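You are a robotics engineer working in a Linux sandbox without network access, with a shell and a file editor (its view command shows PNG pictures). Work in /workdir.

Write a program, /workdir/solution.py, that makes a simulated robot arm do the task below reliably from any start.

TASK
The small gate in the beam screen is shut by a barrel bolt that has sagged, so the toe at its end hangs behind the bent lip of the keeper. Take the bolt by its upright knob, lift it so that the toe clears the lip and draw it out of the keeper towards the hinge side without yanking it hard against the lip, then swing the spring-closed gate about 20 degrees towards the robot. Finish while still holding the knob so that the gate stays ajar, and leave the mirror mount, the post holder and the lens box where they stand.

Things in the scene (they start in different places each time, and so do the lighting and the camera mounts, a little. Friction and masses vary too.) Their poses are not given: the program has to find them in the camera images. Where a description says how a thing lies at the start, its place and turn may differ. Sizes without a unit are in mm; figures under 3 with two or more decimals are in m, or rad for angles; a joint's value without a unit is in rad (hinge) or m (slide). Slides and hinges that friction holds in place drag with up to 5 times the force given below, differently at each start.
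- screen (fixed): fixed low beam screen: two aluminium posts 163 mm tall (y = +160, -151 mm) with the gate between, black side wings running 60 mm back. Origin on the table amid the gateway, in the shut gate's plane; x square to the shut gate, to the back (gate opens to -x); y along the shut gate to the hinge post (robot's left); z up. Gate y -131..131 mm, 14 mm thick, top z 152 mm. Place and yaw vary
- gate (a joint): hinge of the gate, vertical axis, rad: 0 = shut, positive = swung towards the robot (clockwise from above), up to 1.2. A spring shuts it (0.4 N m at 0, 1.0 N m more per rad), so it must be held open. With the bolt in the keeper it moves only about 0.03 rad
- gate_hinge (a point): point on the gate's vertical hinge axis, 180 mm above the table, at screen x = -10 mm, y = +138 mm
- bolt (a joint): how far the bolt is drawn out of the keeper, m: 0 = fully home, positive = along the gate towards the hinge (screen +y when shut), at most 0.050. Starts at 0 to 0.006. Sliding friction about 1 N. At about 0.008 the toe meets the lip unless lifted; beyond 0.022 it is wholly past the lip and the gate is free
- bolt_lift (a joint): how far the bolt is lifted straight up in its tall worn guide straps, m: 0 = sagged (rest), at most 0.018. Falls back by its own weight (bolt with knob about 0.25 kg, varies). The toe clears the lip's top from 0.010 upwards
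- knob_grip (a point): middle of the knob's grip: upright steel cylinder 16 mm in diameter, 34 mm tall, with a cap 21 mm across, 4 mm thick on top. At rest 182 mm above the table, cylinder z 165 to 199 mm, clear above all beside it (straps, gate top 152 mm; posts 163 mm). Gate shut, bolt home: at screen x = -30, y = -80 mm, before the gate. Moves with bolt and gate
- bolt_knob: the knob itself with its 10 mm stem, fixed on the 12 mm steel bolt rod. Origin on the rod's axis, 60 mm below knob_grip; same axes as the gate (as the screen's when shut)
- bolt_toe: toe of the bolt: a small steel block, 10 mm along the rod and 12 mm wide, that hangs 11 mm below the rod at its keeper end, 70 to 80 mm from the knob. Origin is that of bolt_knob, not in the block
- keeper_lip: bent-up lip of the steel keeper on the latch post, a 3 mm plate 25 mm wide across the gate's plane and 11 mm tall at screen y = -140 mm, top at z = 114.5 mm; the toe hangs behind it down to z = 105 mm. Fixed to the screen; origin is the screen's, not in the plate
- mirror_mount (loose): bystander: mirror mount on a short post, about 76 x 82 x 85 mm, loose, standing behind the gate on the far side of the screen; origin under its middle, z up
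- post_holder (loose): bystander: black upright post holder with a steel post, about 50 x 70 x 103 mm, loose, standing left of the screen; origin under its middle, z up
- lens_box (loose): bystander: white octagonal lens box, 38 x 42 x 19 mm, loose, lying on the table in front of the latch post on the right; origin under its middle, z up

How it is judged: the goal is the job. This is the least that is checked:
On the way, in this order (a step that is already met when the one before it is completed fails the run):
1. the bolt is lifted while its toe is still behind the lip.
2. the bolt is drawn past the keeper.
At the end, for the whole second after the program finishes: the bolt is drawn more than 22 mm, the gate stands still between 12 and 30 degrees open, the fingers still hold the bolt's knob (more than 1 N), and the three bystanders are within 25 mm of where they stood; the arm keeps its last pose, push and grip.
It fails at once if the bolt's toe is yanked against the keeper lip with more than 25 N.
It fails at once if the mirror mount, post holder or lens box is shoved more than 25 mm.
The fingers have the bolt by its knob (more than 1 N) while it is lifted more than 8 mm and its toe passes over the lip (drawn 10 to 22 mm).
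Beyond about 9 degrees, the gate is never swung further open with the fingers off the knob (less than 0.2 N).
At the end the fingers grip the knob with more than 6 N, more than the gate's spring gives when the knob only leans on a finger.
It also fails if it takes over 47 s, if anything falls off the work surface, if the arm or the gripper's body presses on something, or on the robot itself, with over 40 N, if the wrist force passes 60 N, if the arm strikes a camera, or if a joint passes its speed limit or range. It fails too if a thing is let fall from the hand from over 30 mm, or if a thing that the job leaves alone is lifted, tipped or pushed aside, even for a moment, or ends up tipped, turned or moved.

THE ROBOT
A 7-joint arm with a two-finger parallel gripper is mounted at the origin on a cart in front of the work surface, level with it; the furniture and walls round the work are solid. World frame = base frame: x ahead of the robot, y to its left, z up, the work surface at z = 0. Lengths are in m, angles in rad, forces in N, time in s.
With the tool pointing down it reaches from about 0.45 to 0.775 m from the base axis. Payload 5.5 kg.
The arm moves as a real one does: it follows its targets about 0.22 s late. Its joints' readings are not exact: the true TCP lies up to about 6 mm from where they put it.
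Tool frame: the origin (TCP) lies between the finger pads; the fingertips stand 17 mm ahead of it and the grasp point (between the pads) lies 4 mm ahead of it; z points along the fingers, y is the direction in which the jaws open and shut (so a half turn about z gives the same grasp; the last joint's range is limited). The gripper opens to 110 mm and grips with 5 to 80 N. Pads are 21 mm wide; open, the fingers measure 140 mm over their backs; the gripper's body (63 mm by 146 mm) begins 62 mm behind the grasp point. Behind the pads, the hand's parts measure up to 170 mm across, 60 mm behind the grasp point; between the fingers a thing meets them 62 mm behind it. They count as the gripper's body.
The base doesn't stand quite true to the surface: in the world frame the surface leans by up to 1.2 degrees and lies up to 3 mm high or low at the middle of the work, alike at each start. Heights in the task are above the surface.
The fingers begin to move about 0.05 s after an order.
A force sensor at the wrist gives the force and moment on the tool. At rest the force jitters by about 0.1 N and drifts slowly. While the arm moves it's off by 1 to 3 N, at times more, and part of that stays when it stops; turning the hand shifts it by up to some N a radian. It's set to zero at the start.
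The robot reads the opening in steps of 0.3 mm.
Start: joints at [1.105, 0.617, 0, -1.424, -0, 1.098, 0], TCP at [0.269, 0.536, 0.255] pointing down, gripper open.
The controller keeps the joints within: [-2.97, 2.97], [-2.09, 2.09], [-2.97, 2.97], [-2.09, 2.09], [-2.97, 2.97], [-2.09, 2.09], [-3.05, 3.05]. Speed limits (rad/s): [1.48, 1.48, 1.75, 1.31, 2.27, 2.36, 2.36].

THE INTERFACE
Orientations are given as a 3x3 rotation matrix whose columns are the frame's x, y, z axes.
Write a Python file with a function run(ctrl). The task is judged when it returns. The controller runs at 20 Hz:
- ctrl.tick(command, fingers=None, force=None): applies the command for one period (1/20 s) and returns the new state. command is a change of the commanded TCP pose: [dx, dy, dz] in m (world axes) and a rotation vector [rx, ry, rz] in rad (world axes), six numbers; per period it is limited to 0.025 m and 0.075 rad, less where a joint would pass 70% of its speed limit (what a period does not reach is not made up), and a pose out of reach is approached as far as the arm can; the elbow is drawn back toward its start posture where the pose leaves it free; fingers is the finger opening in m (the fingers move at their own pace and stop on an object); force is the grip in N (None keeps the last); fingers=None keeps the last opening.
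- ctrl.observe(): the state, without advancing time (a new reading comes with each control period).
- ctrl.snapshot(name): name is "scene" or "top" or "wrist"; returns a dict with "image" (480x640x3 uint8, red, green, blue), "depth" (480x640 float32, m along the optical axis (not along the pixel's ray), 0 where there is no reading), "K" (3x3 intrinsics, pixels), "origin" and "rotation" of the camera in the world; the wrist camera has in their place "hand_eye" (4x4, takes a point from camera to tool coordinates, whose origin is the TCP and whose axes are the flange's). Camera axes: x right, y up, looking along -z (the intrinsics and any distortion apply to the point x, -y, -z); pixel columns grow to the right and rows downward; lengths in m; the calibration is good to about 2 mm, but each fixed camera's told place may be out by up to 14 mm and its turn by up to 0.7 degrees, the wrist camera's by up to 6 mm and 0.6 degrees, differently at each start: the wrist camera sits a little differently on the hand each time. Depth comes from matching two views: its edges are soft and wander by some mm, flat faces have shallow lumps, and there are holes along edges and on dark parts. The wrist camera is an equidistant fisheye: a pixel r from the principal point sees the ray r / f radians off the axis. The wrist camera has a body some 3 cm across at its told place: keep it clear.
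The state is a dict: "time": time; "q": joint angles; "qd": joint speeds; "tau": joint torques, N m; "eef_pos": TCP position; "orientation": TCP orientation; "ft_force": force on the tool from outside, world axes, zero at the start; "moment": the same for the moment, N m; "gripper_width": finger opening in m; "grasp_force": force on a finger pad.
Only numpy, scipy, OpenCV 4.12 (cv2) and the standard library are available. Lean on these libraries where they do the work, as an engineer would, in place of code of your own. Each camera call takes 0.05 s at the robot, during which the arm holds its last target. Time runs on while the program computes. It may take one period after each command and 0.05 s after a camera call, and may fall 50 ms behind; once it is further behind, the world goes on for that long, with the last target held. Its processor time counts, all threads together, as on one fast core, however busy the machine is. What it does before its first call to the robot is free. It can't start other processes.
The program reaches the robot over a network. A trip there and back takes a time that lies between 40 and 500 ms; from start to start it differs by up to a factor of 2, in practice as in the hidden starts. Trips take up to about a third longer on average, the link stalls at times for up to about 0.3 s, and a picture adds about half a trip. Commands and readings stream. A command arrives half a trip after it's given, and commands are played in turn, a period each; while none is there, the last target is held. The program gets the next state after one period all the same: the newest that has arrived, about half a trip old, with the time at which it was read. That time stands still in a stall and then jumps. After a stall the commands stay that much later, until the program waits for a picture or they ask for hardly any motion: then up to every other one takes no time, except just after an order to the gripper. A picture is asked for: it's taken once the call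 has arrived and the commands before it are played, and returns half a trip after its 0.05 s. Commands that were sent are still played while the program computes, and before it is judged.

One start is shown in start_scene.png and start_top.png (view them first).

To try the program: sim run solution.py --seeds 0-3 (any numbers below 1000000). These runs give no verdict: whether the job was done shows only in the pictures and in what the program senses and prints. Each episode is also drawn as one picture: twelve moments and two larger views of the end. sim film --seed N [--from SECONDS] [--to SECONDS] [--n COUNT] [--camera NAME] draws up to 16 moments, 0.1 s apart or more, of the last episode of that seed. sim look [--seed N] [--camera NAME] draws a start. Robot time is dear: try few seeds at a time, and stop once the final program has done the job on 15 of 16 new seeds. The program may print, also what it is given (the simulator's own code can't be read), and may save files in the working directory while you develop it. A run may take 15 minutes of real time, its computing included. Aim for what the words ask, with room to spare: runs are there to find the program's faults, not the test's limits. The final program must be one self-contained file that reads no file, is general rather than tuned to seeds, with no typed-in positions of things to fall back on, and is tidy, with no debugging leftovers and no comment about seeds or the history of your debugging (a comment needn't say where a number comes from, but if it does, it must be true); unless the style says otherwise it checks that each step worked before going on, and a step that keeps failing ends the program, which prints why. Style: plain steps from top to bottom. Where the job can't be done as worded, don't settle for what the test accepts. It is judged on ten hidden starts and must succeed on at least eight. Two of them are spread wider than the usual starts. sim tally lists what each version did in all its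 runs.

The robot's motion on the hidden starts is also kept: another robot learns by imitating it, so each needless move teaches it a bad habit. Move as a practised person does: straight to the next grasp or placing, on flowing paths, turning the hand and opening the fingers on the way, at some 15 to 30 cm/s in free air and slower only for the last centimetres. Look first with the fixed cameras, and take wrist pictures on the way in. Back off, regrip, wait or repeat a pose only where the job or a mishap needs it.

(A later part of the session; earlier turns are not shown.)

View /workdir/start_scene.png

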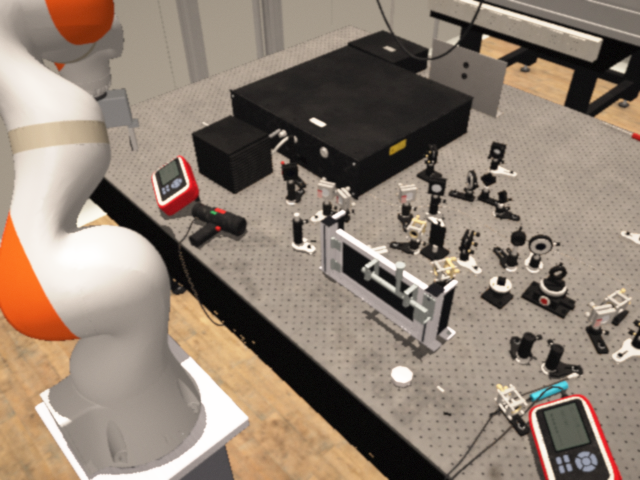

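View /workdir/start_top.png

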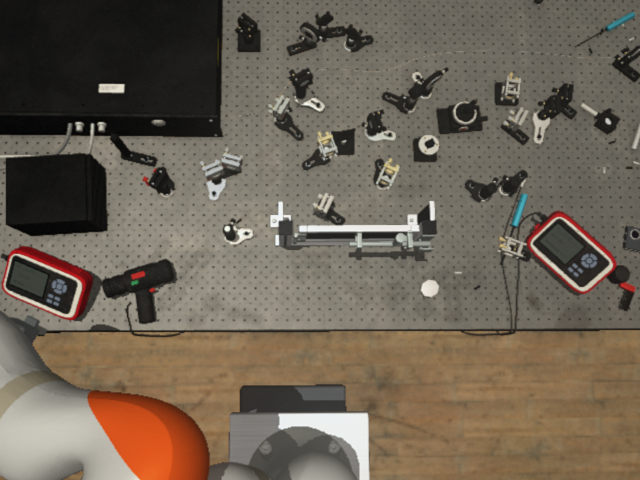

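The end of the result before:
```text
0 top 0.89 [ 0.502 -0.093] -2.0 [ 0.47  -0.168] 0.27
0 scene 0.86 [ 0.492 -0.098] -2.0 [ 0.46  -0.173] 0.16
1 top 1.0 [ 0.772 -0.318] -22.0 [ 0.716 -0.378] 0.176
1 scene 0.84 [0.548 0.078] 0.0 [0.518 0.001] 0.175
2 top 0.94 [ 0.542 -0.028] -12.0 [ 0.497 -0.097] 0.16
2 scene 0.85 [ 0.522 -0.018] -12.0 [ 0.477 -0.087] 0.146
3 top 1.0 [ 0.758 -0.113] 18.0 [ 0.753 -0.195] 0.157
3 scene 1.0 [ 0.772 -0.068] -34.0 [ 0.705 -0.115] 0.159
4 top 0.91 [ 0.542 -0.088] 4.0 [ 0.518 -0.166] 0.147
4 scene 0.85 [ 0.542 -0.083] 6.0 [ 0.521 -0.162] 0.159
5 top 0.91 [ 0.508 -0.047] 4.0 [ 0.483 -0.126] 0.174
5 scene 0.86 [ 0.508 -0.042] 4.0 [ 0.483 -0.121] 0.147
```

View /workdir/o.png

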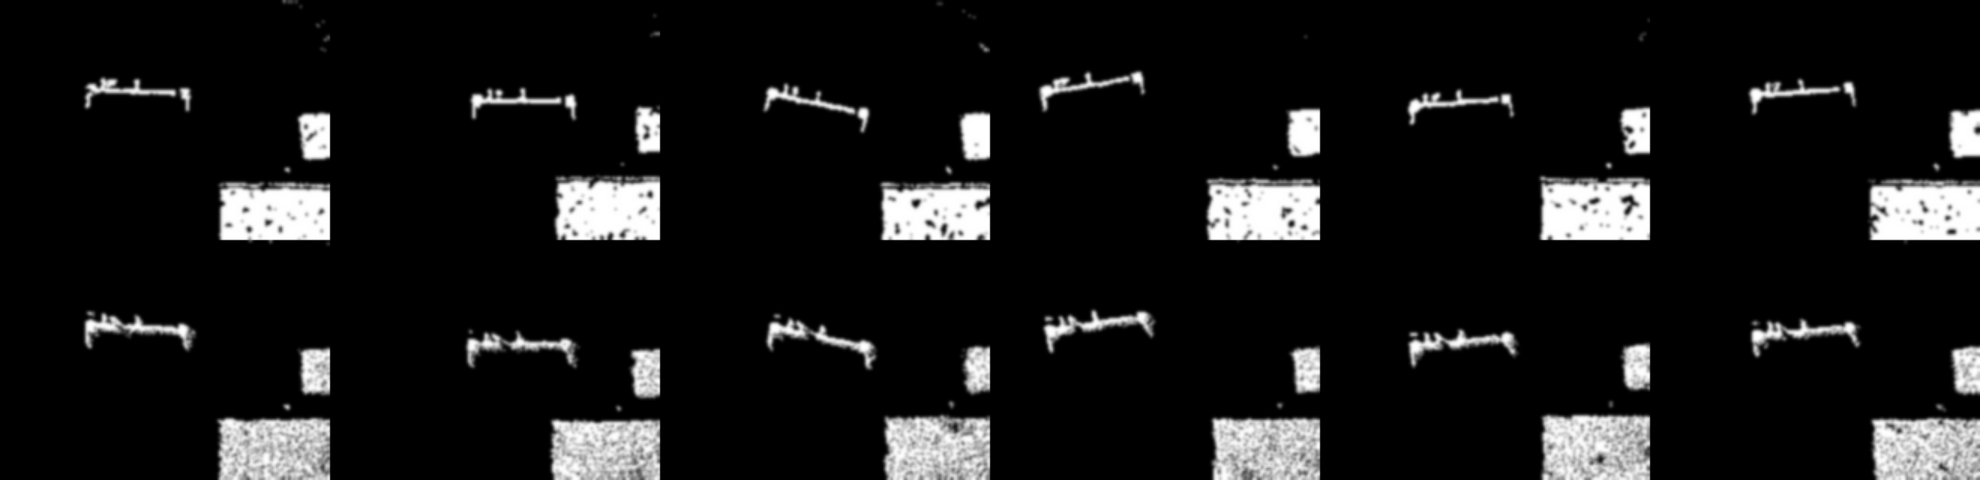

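```bash
cd /workdir; cat > solution.py <<'E'
"""Lift and draw the sagged barrel bolt, then hold the gate ajar by the bolt's knob."""
import cv2
import numpy as np
from scipy.interpolate import BPoly
from scipy.spatial.transform import Rotation, Slerp

cv2.setNumThreads(1)

# The screen, in its own frame (m).
HINGE = np.array([-0.010, 0.138, 0.182])
KNOB = np.array([-0.030, -0.077, 0.182])    # middle of the grip, bolt amid its starting range
KNOB_DIAMETER, CAP_RADIUS = 0.016, 0.0105
CAP_TOP, GATE_TOP = 0.203, 0.152
OUTLINE = [(-0.007, 0.007, -0.131, 0.131),  # seen from above: gate, posts, wings, knob
           (-0.015, 0.015, 0.145, 0.175), (-0.015, 0.015, -0.166, -0.136),
           (0.0, 0.060, 0.165, 0.175), (0.0, 0.060, -0.166, -0.156),
           (-0.040, -0.020, -0.087, -0.067)]

# The hand, in the tool frame (m).
GRASP_POINT = np.array([0.0, 0.0, 0.004])
FINGER_FACE_X = -0.0105                     # the fingers' side that faces the wrist camera
PAD_BACK_Z = -0.009                         # the step at the pads' rear end

# The motion.
PERIOD = 0.05
UP = np.array([0.0, 0.0, 1.0])
LEAN = np.radians(12)                       # keeps the wrist out from the base during the swing
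HOVER, OPENING, GRIP = 0.070, 0.050, 40.0
LIFT, DRAW, SWING = 0.0145, 0.033, np.radians(20)

# The plan-view grid in which the screen is sought: all that lies before the robot.
CELL, TEMPLATE_REACH = 0.005, 44
GRID_LOW, GRID_HIGH = np.array([0.10, -0.60]), np.array([1.05, 0.60])


class StepFailed(Exception):
    pass


def require(condition, reason):
    if not condition:
        raise StepFailed(reason)


def turn(yaw):
    return Rotation.from_euler("z", yaw).as_matrix()


# ---------------------------------------------------------------- seeing

def camera_points(shot, fisheye=False):
    """The depth readings as points in the camera's frame."""
    K = np.asarray(shot["K"])
    rows, cols = np.nonzero(shot["depth"] > 0)
    depth = shot["depth"][rows, cols]
    x, y = (cols - K[0, 2]) / K[0, 0], (rows - K[1, 2]) / K[1, 1]
    if fisheye:
        angle = np.sqrt(x * x + y * y) + 1e-9
        stretch = np.tan(angle) / angle
        x, y = x * stretch, y * stretch
    return np.column_stack([x * depth, -y * depth, -depth])


def screen_template(yaw):
    """A filter that gives 1 on the screen's outline, and 0 on bare table or on a broad top."""
    ticks = np.arange(-TEMPLATE_REACH, TEMPLATE_REACH + 1) * CELL
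    cells = np.stack(np.meshgrid(ticks, ticks, indexing="ij"), axis=-1) @ turn(yaw)[:2, :2]
    x, y = cells[..., 0], cells[..., 1]
    outline = np.zeros(x.shape, np.float32)
    for x0, x1, y0, y1 in OUTLINE:
        outline[(x > x0) & (x < x1) & (y > y0) & (y < y1)] = 1
    template = cv2.GaussianBlur(outline, (0, 0), 1) - cv2.GaussianBlur(outline, (0, 0), 4)
    return template / np.sum(template * outline)


TEMPLATES = [(yaw, screen_template(yaw)) for yaw in np.radians(np.arange(-45, 46, 3))]


def find_screen(shot):
    """Match score, origin and yaw of the screen, roughly, from a fixed camera."""
    points = camera_points(shot) @ np.transpose(shot["rotation"]) + shot["origin"]
    points = points[np.all((points[:, :2] > GRID_LOW) & (points[:, :2] < GRID_HIGH), axis=1)]
    ground = np.column_stack([points[:, :2], np.ones(len(points))])
    table = np.zeros(3)
    for band in (0.05, 0.02, 0.01, 0.006):
        flat = np.abs(points[::20, 2] - ground[::20] @ table) < band
        table = np.linalg.lstsq(ground[::20][flat], points[::20, 2][flat], rcond=None)[0]
    height = points[:, 2] - ground @ table
    tall = points[(height > GATE_TOP - 0.017) & (height < CAP_TOP + 0.012), :2]
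    grid = np.zeros(((GRID_HIGH - GRID_LOW) / CELL).astype(int) + 1, np.float32)
    grid[tuple(((tall - GRID_LOW) / CELL).astype(int).T)] = 1
    matches = []
    for yaw, template in TEMPLATES:
        _, score, _, (col, row) = cv2.minMaxLoc(cv2.matchTemplate(grid, template, cv2.TM_CCORR))
        origin = GRID_LOW + (np.array([row, col]) + TEMPLATE_REACH + 0.5) * CELL
        matches.append((score, np.append(origin, 0.0), yaw))
    return max(matches, key=lambda match: match[0])


def densest(values, what):
    """The value round which the readings crowd: the place of a face seen among stray points."""
    require(len(values) >= 30, f"the wrist camera does not see {what}")
    values = np.sort(values)
    ends = np.searchsorted(values, values + 0.002)
    first = np.argmax(ends - np.arange(len(values)))
    return np.median(values[first:ends[first]])


def wrist_points(shot):
    """The wrist camera's near readings in the tool frame, by its told mounting."""
    points = camera_points(shot, fisheye=True)
    hand_eye = np.asarray(shot["hand_eye"])
    near = (points[:, 2] < -0.08) & (points[:, 2] > -0.33)
    return points[near] @ hand_eye[:3, :3].T + hand_eye[:3, 3]


def mounting_error(points, opening):
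    """How far from their true place the wrist camera sees the open fingers."""
    x, y, z = points[(np.abs(points[:, 2] + 0.007) < 0.023) & (np.abs(points[:, 0]) < 0.025)].T
    face = densest(x, "the fingers")
    inner = (x > face + 0.003) & (x < face + 0.016)
    left = densest(y[inner & (z > -0.004) & (y > 0)], "the left pad")
    right = densest(y[inner & (z > -0.004) & (y < 0)], "the right pad")
    middle = (left + right) / 2
    on_step = inner & (np.abs(np.abs(y - middle) - opening / 2 - 0.0015) < 0.0007)
    step = densest(z[on_step], "the pads' ends")
    return np.array([face - FINGER_FACE_X, middle, step - PAD_BACK_Z])


def find_cap(points, guess):
    """The middle of the top of the knob's cap, among world points."""
    near = points[(np.linalg.norm(points[:, :2] - guess[:2], axis=1) < 0.045)
                  & (np.abs(points[:, 2] - guess[2]) < 0.020)]
    top = densest(near[:, 2], "the knob")
    disc = near[np.abs(near[:, 2] - top) < 0.0015, :2]
    disc = disc[np.linalg.norm(disc - np.median(disc, axis=0), axis=1) < CAP_RADIUS + 0.004]
    centre, radius = cv2.minEnclosingCircle((disc * 1000).astype(np.float32))
    require(abs(radius / 1000 - CAP_RADIUS) < 0.003, "what stands below the hand is not the knob")
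    return np.append(np.array(centre) / 1000, top)


def find_gate(points, cap, yaw):
    """Yaw of the gate's top edge, and its height beside the knob, among world points."""
    local = (points - cap) @ turn(yaw)
    local = local[(np.abs(local[:, 0] + KNOB[0]) < 0.016) & (local[:, 1] > -0.04)
                  & (local[:, 1] < 0.17) & (np.abs(local[:, 2] + CAP_TOP - GATE_TOP) < 0.022)]
    top = densest(local[np.abs(local[:, 1]) < 0.04, 2], "the gate")
    edge = local[np.abs(local[:, 2] - top) < 0.005, :2]
    dx, dy = cv2.fitLine((edge * 1000).astype(np.float32), cv2.DIST_L2, 0, 0.01, 0.01).ravel()[:2]
    return yaw - np.arctan(dx / dy), cap[2] + top


# ---------------------------------------------------------------- moving

class Arm:
    """Streams smooth moves and keeps track of the commanded pose."""

    def __init__(self, ctrl):
        self.ctrl = ctrl
        self.state = ctrl.observe()
        self.position = np.array(self.state["eef_pos"])
        self.orientation = np.array(self.state["orientation"])

    def hold(self, **gripper):
        self.state = self.ctrl.tick(np.zeros(6), **gripper)

    def wait_for(self, condition, seconds, reason):
        for _ in range(round(seconds / PERIOD)):
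            if condition(self.state):
                return
            self.hold()
        raise StepFailed(reason)

    def move(self, what, via, orientation, seconds, force_limit, **gripper):
        """Follow the Bezier curve with the control points `via`; stop if the hand is resisted."""
        path = BPoly(np.array([self.position, *via])[:, None], [0, 1])
        turning = Slerp([0, 1], Rotation.from_matrix([self.orientation, orientation]))
        phase = np.linspace(0, 1, round(seconds / PERIOD) + 2)[1:-1]
        speed = np.sin(np.pi / 2 * np.minimum(1, 4 * np.minimum(phase, 1 - phase))) ** 2
        force_before = np.array(self.state["ft_force"])
        for share in np.minimum(1, np.cumsum(speed) / speed.sum()):
            position, rotation = path(share), turning(share).as_matrix()
            twist = Rotation.from_matrix(rotation @ self.orientation.T).as_rotvec()
            self.state = self.ctrl.tick(np.append(position - self.position, twist), **gripper)
            self.position, self.orientation, gripper = position, rotation, {}
            force = np.linalg.norm(self.state["ft_force"] - force_before)
            require(force < force_limit, f"the hand met {force:.0f} N while {what}")


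def grasp_pose(knob, yaw):
    """TCP pose that puts the pads on the knob, with the jaws closing along the bolt."""
    orientation = turn(yaw) @ Rotation.from_euler("y", np.pi + LEAN).as_matrix()
    return knob - orientation @ GRASP_POINT, orientation


# ---------------------------------------------------------------- the job

def open_gate(ctrl):
    arm = Arm(ctrl)

    # 1. Find the screen with the fixed cameras.
    views = [find_screen(ctrl.snapshot(name)) for name in ("top", "scene")]
    best_score, best_origin, _ = max(views, key=lambda view: view[0])
    require(best_score > 0.5, "the fixed cameras do not show the screen")
    views = [view for view in views if np.linalg.norm(view[1] - best_origin) < 0.06]
    yaw = np.mean([view[2] for view in views])
    knob = np.mean([view[1] for view in views], axis=0) + turn(yaw) @ KNOB

    # 2. Sweep over to above the knob, turning the hand and narrowing the fingers on the way.
    grasp, orientation = grasp_pose(knob, yaw)
    hover = grasp + HOVER * UP
    seconds = np.linalg.norm(hover - arm.position) / 0.22
    arm.move("approaching", [(arm.position + hover) / 2 + 0.04 * UP, hover], orientation,
             seconds, 20, fingers=OPENING)
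    arm.wait_for(lambda state: np.abs(state["qd"]).max() < 0.03, 2, "the arm does not come to rest")

    # 3. Measure the knob and the gate with the wrist camera, the fingers being the reference.
    seen = wrist_points(ctrl.snapshot("wrist"))
    state = ctrl.observe()
    camera_error = mounting_error(seen, state["gripper_width"])
    points = (seen - camera_error) @ state["orientation"].T + state["eef_pos"]
    cap = find_cap(points, knob + (CAP_TOP - KNOB[2]) * UP)
    yaw, gate_top = find_gate(points, cap, yaw)
    knob = cap - (CAP_TOP - KNOB[2]) * UP

    # 4. Come down round the knob and grip it below its cap.
    grasp, orientation = grasp_pose(knob, yaw)
    arm.move("reaching round the knob", [grasp + 0.055 * UP, grasp + 0.03 * UP, grasp],
             orientation, 0.8, 12)
    arm.hold(fingers=0.0, force=GRIP)
    arm.wait_for(lambda state: state["grasp_force"] > GRIP / 2, 3, "the fingers found no knob")

    # 5. Lift the bolt.
    arm.move("lifting the bolt", [grasp + LIFT * UP], orientation, 0.6, 20)
    for _ in range(10): arm.hold()
    ctrl.snapshot("wrist")

    # 6. Draw the bolt towards the hinge.
    arm.move("drawing the bolt", [arm.position + DRAW * turn(yaw)[:, 1]], orientation, 1.2, 15)
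    for _ in range(10): arm.hold()
    ctrl.snapshot("wrist")

    # 7. Swing the gate.
    hinge = knob + turn(yaw) @ (HINGE - KNOB)
    spoke = arm.position - hinge
    corner = turn(-SWING / 2) @ spoke / np.cos(SWING / 2)
    arm.move("swinging the gate", [hinge + corner, hinge + turn(-SWING) @ spoke],
             turn(-SWING) @ orientation, 1.2, 25)
    for _ in range(15): arm.hold()
    ctrl.snapshot("wrist")


def run(ctrl):
    try:
        open_gate(ctrl)
    except StepFailed as failure:
        print(f"Stopped: {failure}.")
E
cat > wrap.txt <<'E'

_run=run
def run(ctrl):
    import pickle
    class P:
        log=[];shots=[]
        def tick(s,c,**k):
            st=ctrl.tick(c,**k);s.log.append((np.array(c),k,st));return st
        def observe(s): return ctrl.observe()
        def snapshot(s,n):
            r=ctrl.snapshot(n);s.shots.append((n,r,ctrl.observe(),len(s.log)));return r
    p=P();s0=ctrl.observe()
    try: _run(p)
    finally:
        print('t_end',ctrl.observe()['time'])
        for _ in range(20): p.tick(np.zeros(6))
        p.snapshot('wrist');p.snapshot('top');p.snapshot('scene')
        f='data/r_%d.pkl'%(int(p.shots[0][1]['image'].sum())%1000000)
        pickle.dump((s0,p.log,p.shots),open(f,'wb'));print('FILE',f)
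E
cat > go.sh <<'E'
cat solution.py wrap.txt > dev.py; sim run dev.py --seeds $1 | tee last.txt
awk '/^seed/{s=$2+0} /FILE/{system("mv " $2 " data/r" s ".pkl")}' last.txt
E
cat > lg.py <<'E'
import pickle,sys,numpy as np
np.set_printoptions(suppress=True,linewidth=200,precision=1)
s0,log,shots=pickle.load(open(f'data/r{sys.argv[1]}.pkl','rb'));p=s0['eef_pos'].copy()
for i,(c,k,s) in enumerate(log):
    for n,r,st,j in shots:
        if j==i: print('SHOT',n,st['time'],st['eef_pos']*1e3)
    p+=c[:3]
    if i>=int(sys.argv[2]): print(i,'%.2f'%s['time'],p*1e3,s['eef_pos']*1e3,s['ft_force'],'w%.1f g%.1f qd%.2f q4 %.2f'%(s['gripper_width']*1e3,s['grasp_force'],abs(s['qd']).max(),s['q'][3]),k or '')
E
python - <<'E'
from solution import *
import pickle,time
for i in range(6):
    d=pickle.load(open(f'data/s{i}.pkl','rb'))
    for n in('top','scene'):
        t=time.process_time();s,o,y=find_screen(d[n]);print(i,n,round(s,2),o.round(3),np.degrees(y).round(1),round(time.process_time()-t,3))
    print(mounting_error(wrist_points(d['wrist']),.11)*1e3)
E
```

```text
0 top 0.84 [ 0.503 -0.092  0.   ] -3.0 0.169
0 scene 0.81 [ 0.493 -0.097  0.   ] -3.0 0.17
[ 3.15384836 -1.84442384 -2.79827733]
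1 top 0.95 [0.538 0.093 0.   ] 0.0 0.143
1 scene 0.76 [0.548 0.078 0.   ] 0.0 0.125
[ 2.11258282  4.28033127 -2.43474731]
2 top 0.95 [ 0.542 -0.027  0.   ] -12.0 0.156
2 scene 0.79 [ 0.522 -0.017  0.   ] -12.0 0.159
[ 4.54477537 -0.71568614 -0.33479736]
3 top 0.9 [ 0.483 -0.217  0.   ] 9.0 0.16
3 scene 0.81 [ 0.483 -0.197  0.   ] 9.0 0.143
[-0.41250443 -0.11529062 -3.664724  ]
4 top 0.86 [ 0.542 -0.088  0.   ] 6.0 0.128
4 scene 0.77 [ 0.542 -0.083  0.   ] 6.0 0.127
[-1.00983116 -0.00925735  3.72750805]
5 top 0.88 [ 0.508 -0.047  0.   ] 6.0 0.127
5 scene 0.79 [ 0.508 -0.042  0.   ] 6.0 0.113
[-4.2047915  -1.34738501  1.44444682]
```

```bash
cd /workdir; bash go.sh 3; python lg.py 3 55; ls pics
```

```text
seed 3: ran (9.91 s, 0.05 s of it while the program computed)
  peaks (forces smoothed over 0.04 s; joint_speed as a share of its limit): {'wrist_N': 1.05, 'joint_speed': 0.38}
  printed:
    Stopped: the arm does not come to rest.
    t_end 6.4583
    FILE data/r_164051.pkl
seed 3 drawn, picture: /workdir/pics/film_7_3.png
1 run
SHOT top 0.2333 [269.5 536.1 254.5]
SHOT scene 0.6167 [269.5 536.1 254.5]
55 3.42 [ 426.3 -122.6  268.5] [399.9  -3.7 273.3] [-1.  -0.1  0.3] w50.1 g0.0 qd0.55 q4 -1.92 
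56 3.48 [ 429.7 -136.7  267.7] [403.2 -17.7 272.9] [ 0.1 -0.   0.5] w50.1 g0.0 qd0.55 q4 -1.91 
57 3.52 [ 433.  -150.7  266.8] [406.6 -31.8 272.5] [-0.1 -0.  -0.7] w50.1 g0.0 qd0.55 q4 -1.90 
58 3.58 [ 436.4 -164.8  265.9] [409.9 -45.9 272. ] [-1.  -0.1  0.5] w50.1 g0.0 qd0.55 q4 -1.88 
59 3.62 [ 439.7 -178.7  264.9] [413.3 -59.9 271.5] [ 0.7 -1.5 -0.2] w50.1 g0.0 qd0.55 q4 -1.87 
60 3.67 [ 442.9 -192.2  264. ] [416.6 -74.  270.9] [ 0.3 -0.7  0.2] w50.1 g0.0 qd0.56 q4 -1.85 
61 3.72 [ 446.  -205.2  263. ] [419.4 -85.7 270.4] [ 1.2 -1.6  0.4] w50.1 g0.0 qd0.56 q4 -1.84 
62 3.77 [ 448.9 -217.5  262.1] [422.8 -99.8 269.7] [ 1.1 -0.6  1.4] w50.1 g0.0 qd0.56 q4 -1.82 
63 3.82 [ 451.7 -229.   261.1] [ 426.1 -113.9  269. ] [ 3.  -0.3  0.3] w50.1 g0.0 qd0.57 q4 -1.80 
64 3.88 [ 454.2 -239.6  260.3] [ 430.  -130.3  268.1] [-0.1 -0.4 -0.5] w50.1 g0.0 qd0.57 q4 -1.78 
65 3.92 [ 456.5 -249.1  259.4] [ 432.8 -142.   267.5] [1.9 0.  1.2] w50.1 g0.0 qd0.56 q4 -1.76 
66 3.98 [ 458.5 -257.6  258.7] [ 436.7 -158.3  266.5] [ 0.4 -2.9  1.2] w50.1 g0.0 qd0.55 q4 -1.73 
67 4.02 [ 460.2 -264.9  258.1] [ 439.3 -169.7  265.7] [ 1.8 -3.  -0.1] w50.1 g0.0 qd0.54 q4 -1.71 
68 4.08 [ 461.7 -271.1  257.5] [ 443.  -185.3  264.7] [ 0.1 -2.1 -0.6] w50.1 g0.0 qd0.52 q4 -1.68 
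69 4.12 [ 462.9 -276.2  257. ] [ 445.5 -196.   263.9] [ 1.5 -2.2 -0.3] w50.1 g0.0 qd0.51 q4 -1.66 
70 4.17 [ 463.9 -280.2  256.7] [ 448.7 -210.3  262.9] [ 1.6 -1.5 -1. ] w50.1 g0.0 qd0.48 q4 -1.63 
71 4.22 [ 464.6 -283.3  256.4] [ 451.3 -221.8  262. ] [ 2.4 -1.8 -0.6] w50.1 g0.0 qd0.46 q4 -1.61 
72 4.26 [ 465.1 -285.4  256.2] [ 452.9 -229.   261.4] [ 1.5 -2.7 -0.6] w50.1 g0.0 qd0.44 q4 -1.60 
73 4.32 [ 465.4 -286.9  256. ] [ 455.5 -240.6  260.4] [ 1.6 -2.5 -0.4] w50.1 g0.0 qd0.41 q4 -1.57 
74 4.38 [ 465.6 -287.7  256. ] [ 457.8 -250.9  259.5] [ 1.  -2.7 -0.5] w50.1 g0.0 qd0.37 q4 -1.55 
75 4.42 [ 465.7 -288.   255.9] [ 459.4 -258.6  258.8] [ 0.9 -1.9 -0.4] w50.1 g0.0 qd0.32 q4 -1.53 
76 4.47 [ 465.7 -288.1  255.9] [ 460.8 -265.2  258.2] [ 0.6 -1.4  0.1] w50.1 g0.0 qd0.28 q4 -1.52 
77 4.51 [ 465.7 -288.1  255.9] [ 461.7 -269.   257.8] [ 0.7 -1.7 -1.1] w50.1 g0.0 qd0.26 q4 -1.51 
78 4.57 [ 465.7 -288.1  255.9] [ 462.9 -274.6  257.3] [ 0.5 -1.6 -0.1] w50.1 g0.0 qd0.21 q4 -1.49 
79 4.62 [ 465.7 -288.1  255.9] [ 463.8 -279.   256.8] [-0.1 -1.8 -0.3] w50.1 g0.0 qd0.18 q4 -1.48 
80 4.67 [ 465.7 -288.1  255.9] [ 464.4 -281.7  256.5] [ 0.6 -1.8 -0.4] w50.1 g0.0 qd0.15 q4 -1.48 
81 4.72 [ 465.7 -288.1  255.9] [ 464.8 -283.8  256.3] [ 0.6 -1.4 -0.9] w50.1 g0.0 qd0.13 q4 -1.47 
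82 4.78 [ 465.7 -288.1  255.9] [ 465.1 -285.2  256.2] [ 0.2 -1.7 -0.8] w50.1 g0.0 qd0.11 q4 -1.47 
83 4.83 [ 465.7 -288.1  255.9] [ 465.3 -286.2  256.1] [ 0.4 -1.2 -0.6] w50.1 g0.0 qd0.11 q4 -1.46 
84 4.88 [ 465.7 -288.1  255.9] [ 465.5 -286.9  256. ] [ 0.5 -0.9 -0.7] w50.1 g0.0 qd0.11 q4 -1.46 
85 4.92 [ 465.7 -288.1  255.9] [ 465.5 -287.3  256. ] [ 0.2 -1.3 -0.7] w50.1 g0.0 qd0.11 q4 -1.46 
86 4.97 [ 465.7 -288.1  255.9] [ 465.6 -287.6  255.9] [ 0.2 -1.2 -0.5] w50.1 g0.0 qd0.11 q4 -1.46 
87 5.03 [ 465.7 -288.1  255.9] [ 465.7 -287.8  255.9] [ 0.5 -1.4 -0.7] w50.1 g0.0 qd0.10 q4 -1.46 
88 5.06 [ 465.7 -288.1  255.9] [ 465.7 -287.9  255.9] [ 0.4 -1.4 -0.5] w50.1 g0.0 qd0.10 q4 -1.46 
89 5.12 [ 465.7 -288.1  255.9] [ 465.7 -288.   255.9] [ 0.6 -1.2 -0.5] w50.1 g0.0 qd0.10 q4 -1.46 
90 5.17 [ 465.7 -288.1  255.9] [ 465.7 -288.   255.9] [ 0.4 -1.3 -0.7] w50.1 g0.0 qd0.10 q4 -1.46 
91 5.22 [ 465.7 -288.1  255.9] [ 465.7 -288.1  255.9] [ 0.3 -1.3 -0.5] w50.1 g0.0 qd0.09 q4 -1.46 
92 5.28 [ 465.7 -288.1  255.9] [ 465.7 -288.1  255.9] [ 0.5 -1.1 -0.6] w50.1 g0.0 qd0.10 q4 -1.46 
93 5.33 [ 465.7 -288.1  255.9] [ 465.7 -288.1  255.9] [ 0.5 -1.2 -0.6] w50.1 g0.0 qd0.09 q4 -1.46 
94 5.38 [ 465.7 -288.1  255.9] [ 465.7 -288.1  255.9] [ 0.3 -1.4 -0.8] w50.1 g0.0 qd0.09 q4 -1.46 
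95 5.42 [ 465.7 -288.1  255.9] [ 465.7 -288.1  255.9] [ 0.2 -1.1 -0.5] w50.1 g0.0 qd0.09 q4 -1.46 
96 5.47 [ 465.7 -288.1  255.9] [ 465.7 -288.1  255.9] [ 0.2 -1.3 -0.9] w50.1 g0.0 qd0.09 q4 -1.46 
97 5.53 [ 465.7 -288.1  255.9] [ 465.7 -288.1  255.9] [ 0.6 -1.3 -0.6] w50.1 g0.0 qd0.09 q4 -1.46 
98 5.58 [ 465.7 -288.1  255.9] [ 465.7 -288.1  255.9] [ 0.3 -1.3 -0.6] w50.1 g0.0 qd0.08 q4 -1.46 
99 5.62 [ 465.7 -288.1  255.9] [ 465.7 -288.1  255.9] [ 0.4 -1.2 -0.7] w50.1 g0.0 qd0.08 q4 -1.46 
100 5.67 [ 465.7 -288.1  255.9] [ 465.7 -288.1  255.9] [ 0.7 -1.4 -0.5] w50.1 g0.0 qd0.08 q4 -1.46 
101 5.72 [ 465.7 -288.1  255.9] [ 465.7 -288.1  255.9] [ 0.6 -1.7 -0.4] w50.1 g0.0 qd0.08 q4 -1.46 
102 5.78 [ 465.7 -288.1  255.9] [ 465.7 -288.1  255.9] [ 0.7 -1.2 -0.8] w50.1 g0.0 qd0.08 q4 -1.46 
103 5.81 [ 465.7 -288.1  255.9] [ 465.7 -288.1  255.9] [ 0.3 -1.3 -0.5] w50.1 g0.0 qd0.08 q4 -1.46 
104 5.87 [ 465.7 -288.1  255.9] [ 465.7 -288.1  255.9] [ 0.5 -1.2 -0.6] w50.1 g0.0 qd0.08 q4 -1.46 
105 5.92 [ 465.7 -288.1  255.9] [ 465.7 -288.1  255.9] [ 0.4 -1.3 -0.6] w50.1 g0.0 qd0.07 q4 -1.46 
106 5.97 [ 465.7 -288.1  255.9] [ 465.7 -288.1  255.9] [ 0.6 -1.3 -0.6] w50.1 g0.0 qd0.07 q4 -1.46 
107 6.02 [ 465.7 -288.1  255.9] [ 465.7 -288.1  255.9] [ 0.5 -1.  -0.7] w50.1 g0.0 qd0.07 q4 -1.46 
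108 6.08 [ 465.7 -288.1  255.9] [ 465.7 -288.1  255.9] [ 0.4 -1.4 -0.4] w50.1 g0.0 qd0.07 q4 -1.46 
109 6.12 [ 465.7 -288.1  255.9] [ 465.7 -288.1  255.9] [ 0.4 -1.2 -0.6] w50.1 g0.0 qd0.07 q4 -1.46 
110 6.17 [ 465.7 -288.1  255.9] [ 465.7 -288.1  255.9] [ 0.5 -1.3 -0.5] w50.1 g0.0 qd0.06 q4 -1.46 
111 6.22 [ 465.7 -288.1  255.9] [ 465.7 -288.1  255.9] [ 0.4 -1.2 -0.6] w50.1 g0.0 qd0.07 q4 -1.46 
112 6.27 [ 465.7 -288.1  255.9] [ 465.7 -288.1  255.9] [ 0.4 -1.2 -0.6] w50.1 g0.0 qd0.07 q4 -1.46 
113 6.33 [ 465.7 -288.1  255.9] [ 465.7 -288.1  255.9] [ 0.4 -1.2 -0.6] w50.1 g0.0 qd0.06 q4 -1.46 
114 6.38 [ 465.7 -288.1  255.9] [ 465.7 -288.1  255.9] [ 0.3 -1.2 -0.7] w50.1 g0.0 qd0.06 q4 -1.46 
115 6.42 [ 465.7 -288.1  255.9] [ 465.7 -288.1  255.9] [ 0.4 -1.3 -0.6] w50.1 g0.0 qd0.06 q4 -1.46 
116 6.46 [ 465.7 -288.1  255.9] [ 465.7 -288.1  255.9] [ 0.5 -1.2 -0.6] w50.1 g0.0 qd0.06 q4 -1.46 
117 6.53 [ 465.7 -288.1  255.9] [ 465.7 -288.1  255.9] [ 0.3 -1.2 -0.5] w50.1 g0.0 qd0.06 q4 -1.46 
118 6.58 [ 465.7 -288.1  255.9] [ 465.7 -288.1  255.9] [ 0.5 -1.1 -0.7] w50.1 g0.0 qd0.06 q4 -1.46 
119 6.62 [ 465.7 -288.1  255.9] [ 465.7 -288.1  255.9] [ 0.3 -1.2 -0.7] w50.1 g0.0 qd0.06 q4 -1.46 
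120 6.67 [ 465.7 -288.1  255.9] [ 465.7 -288.1  255.9] [ 0.4 -1.3 -0.5] w50.1 g0.0 qd0.06 q4 -1.46 
121 6.72 [ 465.7 -288.1  255.9] [ 465.7 -288.1  255.9] [ 0.3 -1.2 -0.7] w50.1 g0.0 qd0.06 q4 -1.46 
122 6.77 [ 465.7 -288.1  255.9] [ 465.7 -288.1  255.9] [ 0.5 -1.2 -0.7] w50.1 g0.0 qd0.05 q4 -1.46 
123 6.82 [ 465.7 -288.1  255.9] [ 465.7 -288.1  255.9] [ 0.4 -1.3 -0.4] w50.1 g0.0 qd0.05 q4 -1.46 
124 6.88 [ 465.7 -288.1  255.9] [ 465.7 -288.1  255.9] [ 0.4 -1.2 -0.5] w50.1 g0.0 qd0.05 q4 -1.46 
125 6.92 [ 465.7 -288.1  255.9] [ 465.7 -288.1  255.9] [ 0.5 -1.2 -0.6] w50.1 g0.0 qd0.05 q4 -1.46 
126 6.97 [ 465.7 -288.1  255.9] [ 465.7 -288.1  255.9] [ 0.4 -1.1 -0.7] w50.1 g0.0 qd0.05 q4 -1.46 
127 7.02 [ 465.7 -288.1  255.9] [ 465.7 -288.1  255.9] [ 0.4 -1.1 -0.5] w50.1 g0.0 qd0.05 q4 -1.46 
128 7.08 [ 465.7 -288.1  255.9] [ 465.7 -288.1  255.9] [ 0.4 -1.3 -0.6] w50.1 g0.0 qd0.05 q4 -1.46 
129 7.11 [ 465.7 -288.1  255.9] [ 465.7 -288.1  255.9] [ 0.4 -1.2 -0.6] w50.1 g0.0 qd0.05 q4 -1.46 
130 7.17 [ 465.7 -288.1  255.9] [ 465.7 -288.1  255.9] [ 0.2 -1.3 -0.7] w50.1 g0.0 qd0.05 q4 -1.46 
131 7.22 [ 465.7 -288.1  255.9] [ 465.7 -288.1  255.9] [ 0.5 -1.  -0.5] w50.1 g0.0 qd0.05 q4 -1.46 
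132 7.28 [ 465.7 -288.1  255.9] [ 465.7 -288.1  255.9] [ 0.3 -1.1 -0.6] w50.1 g0.0 qd0.04 q4 -1.46 
133 7.32 [ 465.7 -288.1  255.9] [ 465.7 -288.1  255.9] [ 0.3 -1.1 -0.7] w50.1 g0.0 qd0.04 q4 -1.46 
134 7.32 [ 465.7 -288.1  255.9] [ 465.7 -288.1  255.9] [ 0.3 -1.1 -0.7] w50.1 g0.0 qd0.04 q4 -1.46 
135 7.42 [ 465.7 -288.1  255.9] [ 465.7 -288.1  255.9] [ 0.3 -1.2 -0.4] w50.1 g0.0 qd0.04 q4 -1.46 
136 7.46 [ 465.7 -288.1  255.9] [ 465.7 -288.1  255.9] [ 0.3 -1.3 -0.7] w50.1 g0.0 qd0.04 q4 -1.46 
film_7_3.png
```

```bash
cd /workdir; python - <<'E'
s=open('solution.py').read()
s=s.replace('''        turning = Slerp(''','''        knots = np.linspace(0, 1, 200)
        length = np.append(0, np.cumsum(np.linalg.norm(np.diff(path(knots), axis=0), axis=1)))
        turning = Slerp(''')
s=s.replace('''            position, rotation = path(share), turning(share).as_matrix()
''','''            position = path(np.interp(share * length[-1], length, knots))
            rotation = turning(share).as_matrix()
''')
s=s.replace('''    seconds = np.linalg.norm(hover - arm.position) / 0.22
    arm.move("approaching", [(arm.position + hover) / 2 + 0.04 * UP, hover], orientation,
             seconds, 20, fingers=OPENING)
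    arm.wait_for(lambda state: np.abs(state["qd"]).max() < 0.03, 2, "the arm does not come to rest")
''','''    seconds = np.linalg.norm(hover - arm.position) / 0.21
    arm.move("approaching", [hover + rise * UP for rise in (0.07, 0.06, 0.04, 0)], orientation,
             seconds, 20, fingers=OPENING)
    arm.wait_for(lambda state: arm.lag() < 0.008, 3, "the hand does not get above the knob")
''')
s=s.replace('''    def hold(self''','''    def lag(self):
        return np.linalg.norm(self.state["eef_pos"] - self.position)

    def hold(self''')
open('solution.py','w').write(s)
E
bash go.sh 3; python lg.py 3 72
```

```text
seed 3: ran (10.3 s, 0.05 s of it while the program computed)
  peaks (forces smoothed over 0.04 s; joint_speed as a share of its limit): {'wrist_N': 54.65, 'joint_speed': 0.41}
  printed:
    Stopped: the hand met 42 N while lifting the bolt.
    t_end 6.875
    FILE data/r_164051.pkl
seed 3 drawn, picture: /workdir/pics/film_8_3.png
1 run
SHOT top 0.2333 [269.5 536.1 254.5]
SHOT scene 0.5583 [269.5 536.1 254.5]
72 4.24 [ 465.7 -288.   271.7] [ 451.6 -221.7  306.1] [ 1.9 -1.8 -0.5] w50.1 g0.0 qd0.53 q4 -1.57 
73 4.30 [ 465.7 -288.1  267. ] [ 454.9 -236.2  304.9] [ 1.7 -2.1  0.6] w50.1 g0.0 qd0.50 q4 -1.54 
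74 4.36 [ 465.7 -288.1  263.2] [ 457.9 -249.5  302.7] [ 1.  -4.1  0.1] w50.1 g0.0 qd0.43 q4 -1.51 
75 4.41 [ 465.7 -288.1  260.4] [ 460.1 -259.5  299.7] [ 1.5 -2.4  0.6] w50.1 g0.0 qd0.38 q4 -1.49 
76 4.46 [ 465.7 -288.1  258.4] [ 461.9 -267.8  295.6] [ 0.4 -2.8  1.2] w50.1 g0.0 qd0.32 q4 -1.47 
77 4.49 [ 465.7 -288.1  257.1] [ 462.8 -272.3  292.4] [ 0.8 -2.1  0.2] w50.1 g0.0 qd0.29 q4 -1.47 
78 4.55 [ 465.7 -288.1  256.3] [ 463.9 -278.1  286.2] [ 0.6 -1.5 -0.1] w50.1 g0.0 qd0.24 q4 -1.46 
79 4.61 [ 465.7 -288.1  256. ] [ 464.6 -282.   280. ] [ 0.9 -2.1 -0.7] w50.1 g0.0 qd0.19 q4 -1.46 
80 4.66 [ 465.7 -288.1  255.9] [ 465.  -284.1  275.1] [ 0.9 -1.7 -0.4] w50.1 g0.0 qd0.16 q4 -1.45 
81 4.71 [ 465.7 -288.1  255.9] [ 465.3 -285.5  270.6] [ 1.2 -1.4 -1.1] w50.1 g0.0 qd0.13 q4 -1.45 
82 4.76 [ 465.7 -288.1  255.9] [ 465.4 -286.4  266.9] [ 0.4 -1.2 -1.6] w50.1 g0.0 qd0.12 q4 -1.46 
83 4.81 [ 465.7 -288.1  255.9] [ 465.5 -287.   263.8] [ 0.4 -1.2 -1.8] w50.1 g0.0 qd0.12 q4 -1.46 
SHOT wrist 5.1667 [ 465.7 -288.1  256.3]
84 5.22 [ 465.8 -287.8  255.3] [ 465.7 -288.1  256.2] [ 0.4 -1.5 -0.5] w50.1 g0.0 qd0.04 q4 -1.46 
85 5.28 [ 466.2 -286.9  252.9] [ 465.7 -288.1  256.1] [ 0.6 -1.2 -0.6] w50.1 g0.0 qd0.03 q4 -1.46 
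86 5.33 [ 466.7 -285.6  248.7] [ 465.7 -288.1  256. ] [ 0.6 -1.3 -0.5] w50.1 g0.0 qd0.02 q4 -1.46 
87 5.38 [ 467.1 -284.4  243.3] [ 465.7 -288.1  256. ] [ 0.3 -1.5 -0.7] w50.1 g0.0 qd0.01 q4 -1.46 
88 5.42 [ 467.5 -283.4  237.8] [ 465.7 -288.1  256. ] [ 0.3 -1.1 -0.4] w50.1 g0.0 qd0.02 q4 -1.46 
89 5.47 [ 467.7 -282.8  232.3] [ 465.8 -288.   255.8] [ 0.3 -1.3 -0.8] w50.1 g0.0 qd0.02 q4 -1.46 
90 5.53 [ 467.9 -282.3  226.7] [ 465.8 -288.   255.5] [ 0.5 -1.5 -0.1] w50.1 g0.0 qd0.04 q4 -1.46 
91 5.58 [ 468.  -282.   221.2] [ 466.  -287.7  254.6] [ 0.5 -1.7  0.5] w50.1 g0.0 qd0.06 q4 -1.46 
92 5.62 [ 468.1 -281.7  215.6] [ 466.1 -287.2  253.2] [ 0.5 -1.5  0.5] w50.1 g0.0 qd0.09 q4 -1.46 
93 5.67 [ 468.2 -281.6  210. ] [ 466.5 -286.4  250. ] [ 0.5 -1.5  0.9] w50.1 g0.0 qd0.13 q4 -1.47 
94 5.72 [ 468.2 -281.5  204.4] [ 466.8 -285.5  246.4] [-0.1 -1.3  1.4] w50.1 g0.0 qd0.16 q4 -1.47 
95 5.78 [ 468.2 -281.4  198.8] [ 467.1 -284.7  242.1] [ 1.1 -1.7  0.1] w50.1 g0.0 qd0.18 q4 -1.47 
96 5.81 [ 468.2 -281.4  193.3] [ 467.3 -284.2  239. ] [ 0.3 -1.2 -0.2] w50.1 g0.0 qd0.19 q4 -1.48 
97 5.87 [ 468.2 -281.4  188.8] [ 467.6 -283.5  233.3] [ 0.4 -0.3 -0.1] w50.1 g0.0 qd0.20 q4 -1.48 
98 5.92 [ 468.2 -281.4  186.3] [ 467.8 -283.   228.1] [-0.9 -0.6 -0.3] w50.1 g0.0 qd0.21 q4 -1.49 
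99 5.97 [ 468.2 -281.4  185.6] [ 468.  -282.5  221.9] [ 0.9 -0.5 -0.3] w50.1 g0.0 qd0.21 q4 -1.49 
100 6.02 [ 468.2 -281.4  185.6] [ 468.1 -282.3  217.4] [ 0.2 -1.6 -0.9] w50.1 g0.0 qd0.21 q4 -1.49 {'fingers': 0.0, 'force': 40.0}
101 6.08 [ 468.2 -281.4  185.6] [ 468.2 -282.   211.1] [ 0.5 -1.9 -0.2] w50.1 g0.0 qd0.22 q4 -1.50 
102 6.12 [ 468.2 -281.4  185.6] [ 468.2 -281.8  205.6] [ 0.6 -2.4 -1.1] w50.1 g0.0 qd0.21 q4 -1.50 
103 6.17 [ 468.2 -281.4  185.6] [ 468.3 -281.7  200.6] [ 0.1 -2.4 -0.9] w50.1 g0.0 qd0.18 q4 -1.51 
104 6.22 [ 468.2 -281.4  185.6] [ 468.2 -281.6  196.2] [-0.5 -1.3 -1.7] w50.1 g0.0 qd0.15 q4 -1.51 
105 6.27 [ 468.2 -281.4  185.6] [ 468.2 -281.6  193.3] [-0.  -0.5 -1.4] w43.0 g0.0 qd0.12 q4 -1.51 
106 6.33 [ 468.2 -281.4  185.6] [ 468.2 -281.5  190.4] [-0.  -1.2 -1.2] w24.2 g0.0 qd0.08 q4 -1.51 
107 6.38 [ 468.2 -281.4  185.6] [ 468.3 -281.6  189.2] [-1.2  0.4 39.1] w16.5 g32.4 qd0.07 q4 -1.51 
108 6.42 [ 468.2 -281.4  185.9] [ 468.6 -281.9  188.8] [-1.8 -0.  48.9] w16.1 g32.9 qd0.07 q4 -1.51 
109 6.46 [ 468.2 -281.4  186.9] [ 468.7 -282.   188.5] [-2.5 -0.1 53.7] w16.1 g33.4 qd0.07 q4 -1.51 
110 6.53 [ 468.2 -281.4  188.4] [ 468.8 -282.1  188.1] [-3.  -3.5 31.7] w15.8 g33.1 qd0.07 q4 -1.51 
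111 6.58 [ 468.2 -281.4  189.9] [ 468.7 -282.1  187.6] [-2.1 -2.1 47.8] w15.8 g32.9 qd0.06 q4 -1.51 
112 6.62 [ 468.2 -281.4  191.3] [ 468.7 -282.1  187.5] [-2.4 -1.3 49.9] w15.8 g33.2 qd0.07 q4 -1.51 
113 6.67 [ 468.2 -281.4  192.8] [ 468.7 -282.1  187.4] [-2.6 -1.4 51.6] w15.8 g33.0 qd0.06 q4 -1.51 
114 6.72 [ 468.2 -281.4  194.3] [ 468.7 -282.   187.5] [-2.7 -1.4 48.7] w15.8 g33.0 qd0.06 q4 -1.51 
115 6.77 [ 468.2 -281.4  195.8] [ 468.7 -282.   187.6] [-1.9 -2.3 39. ] w15.8 g33.3 qd0.06 q4 -1.51 
116 6.82 [ 468.2 -281.4  197.3] [ 468.6 -282.   187.9] [-1.3 -3.1 22.5] w15.8 g33.7 qd0.06 q4 -1.51 
117 6.88 [ 468.2 -281.4  198.8] [ 468.4 -281.7  188.3] [-0.2 -2.8 -3. ] w15.8 g34.5 qd0.06 q4 -1.51 
118 6.92 [ 468.2 -281.4  198.8] [ 468.3 -281.5  188.9] [ 0.7 -2.5 -3.8] w15.8 g34.6 qd0.05 q4 -1.51 
119 6.97 [ 468.2 -281.4  198.8] [ 468.2 -281.5  190. ] [ 0.8 -2.3 -3.8] w15.8 g34.6 qd0.05 q4 -1.51 
120 7.02 [ 468.2 -281.4  198.8] [ 468.2 -281.5  191. ] [ 1.1 -2.9 -3.3] w15.8 g34.6 qd0.05 q4 -1.51 
121 7.08 [ 468.2 -281.4  198.8] [ 468.2 -281.5  192.6] [ 0.9 -2.8 -3.4] w15.8 g34.6 qd0.06 q4 -1.51 
122 7.11 [ 468.2 -281.4  198.8] [ 468.2 -281.5  193.6] [ 1.3 -2.2 -3.7] w15.8 g34.6 qd0.05 q4 -1.51 
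123 7.17 [ 468.2 -281.4  198.8] [ 468.3 -281.5  195.4] [ 0.4 -2.3 -3.5] w15.8 g34.6 qd0.05 q4 -1.51 
124 7.22 [ 468.2 -281.4  198.8] [ 468.3 -281.5  196.4] [ 1.2 -1.8 -3.3] w15.8 g34.6 qd0.05 q4 -1.51 
125 7.28 [ 468.2 -281.4  198.8] [ 468.3 -281.5  197.2] [ 0.7 -1.9 -3.5] w15.8 g34.6 qd0.05 q4 -1.51 
126 7.32 [ 468.2 -281.4  198.8] [ 468.3 -281.5  197.6] [ 0.7 -2.  -3.4] w15.8 g34.6 qd0.05 q4 -1.51 
127 7.32 [ 468.2 -281.4  198.8] [ 468.3 -281.5  197.6] [ 0.7 -2.  -3.4] w15.8 g34.6 qd0.05 q4 -1.51 
128 7.42 [ 468.2 -281.4  198.8] [ 468.3 -281.4  198.2] [ 0.8 -1.9 -3.3] w15.8 g34.6 qd0.05 q4 -1.51 
129 7.46 [ 468.2 -281.4  198.8] [ 468.3 -281.4  198.4] [ 0.7 -2.1 -3.5] w15.8 g34.6 qd0.05 q4 -1.51 
130 7.53 [ 468.2 -281.4  198.8] [ 468.3 -281.4  198.5] [ 1.  -2.1 -3.7] w15.8 g34.6 qd0.05 q4 -1.51 
131 7.58 [ 468.2 -281.4  198.8] [ 468.3 -281.4  198.6] [ 0.9 -2.  -3.6] w15.8 g34.6 qd0.04 q4 -1.51 
132 7.61 [ 468.2 -281.4  198.8] [ 468.3 -281.4  198.6] [ 1.  -2.  -3.5] w15.8 g34.6 qd0.04 q4 -1.51 
133 7.67 [ 468.2 -281.4  198.8] [ 468.3 -281.4  198.6] [ 0.9 -2.  -3.5] w15.8 g34.6 qd0.04 q4 -1.51 
134 7.72 [ 468.2 -281.4  198.8] [ 468.3 -281.4  198.6] [ 0.9 -2.1 -3.5] w15.8 g34.6 qd0.04 q4 -1.51 
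135 7.77 [ 468.2 -281.4  198.8] [ 468.3 -281.4  198.7] [ 1.1 -2.  -3.5] w15.8 g34.6 qd0.04 q4 -1.51 
136 7.82 [ 468.2 -281.4  198.8] [ 468.3 -281.4  198.7] [ 1.1 -2.  -3.3] w15.8 g34.6 qd0.04 q4 -1.51 
137 7.87 [ 468.2 -281.4  198.8] [ 468.3 -281.4  198.7] [ 1.1 -2.1 -3.5] w15.8 g34.6 qd0.04 q4 -1.51
```

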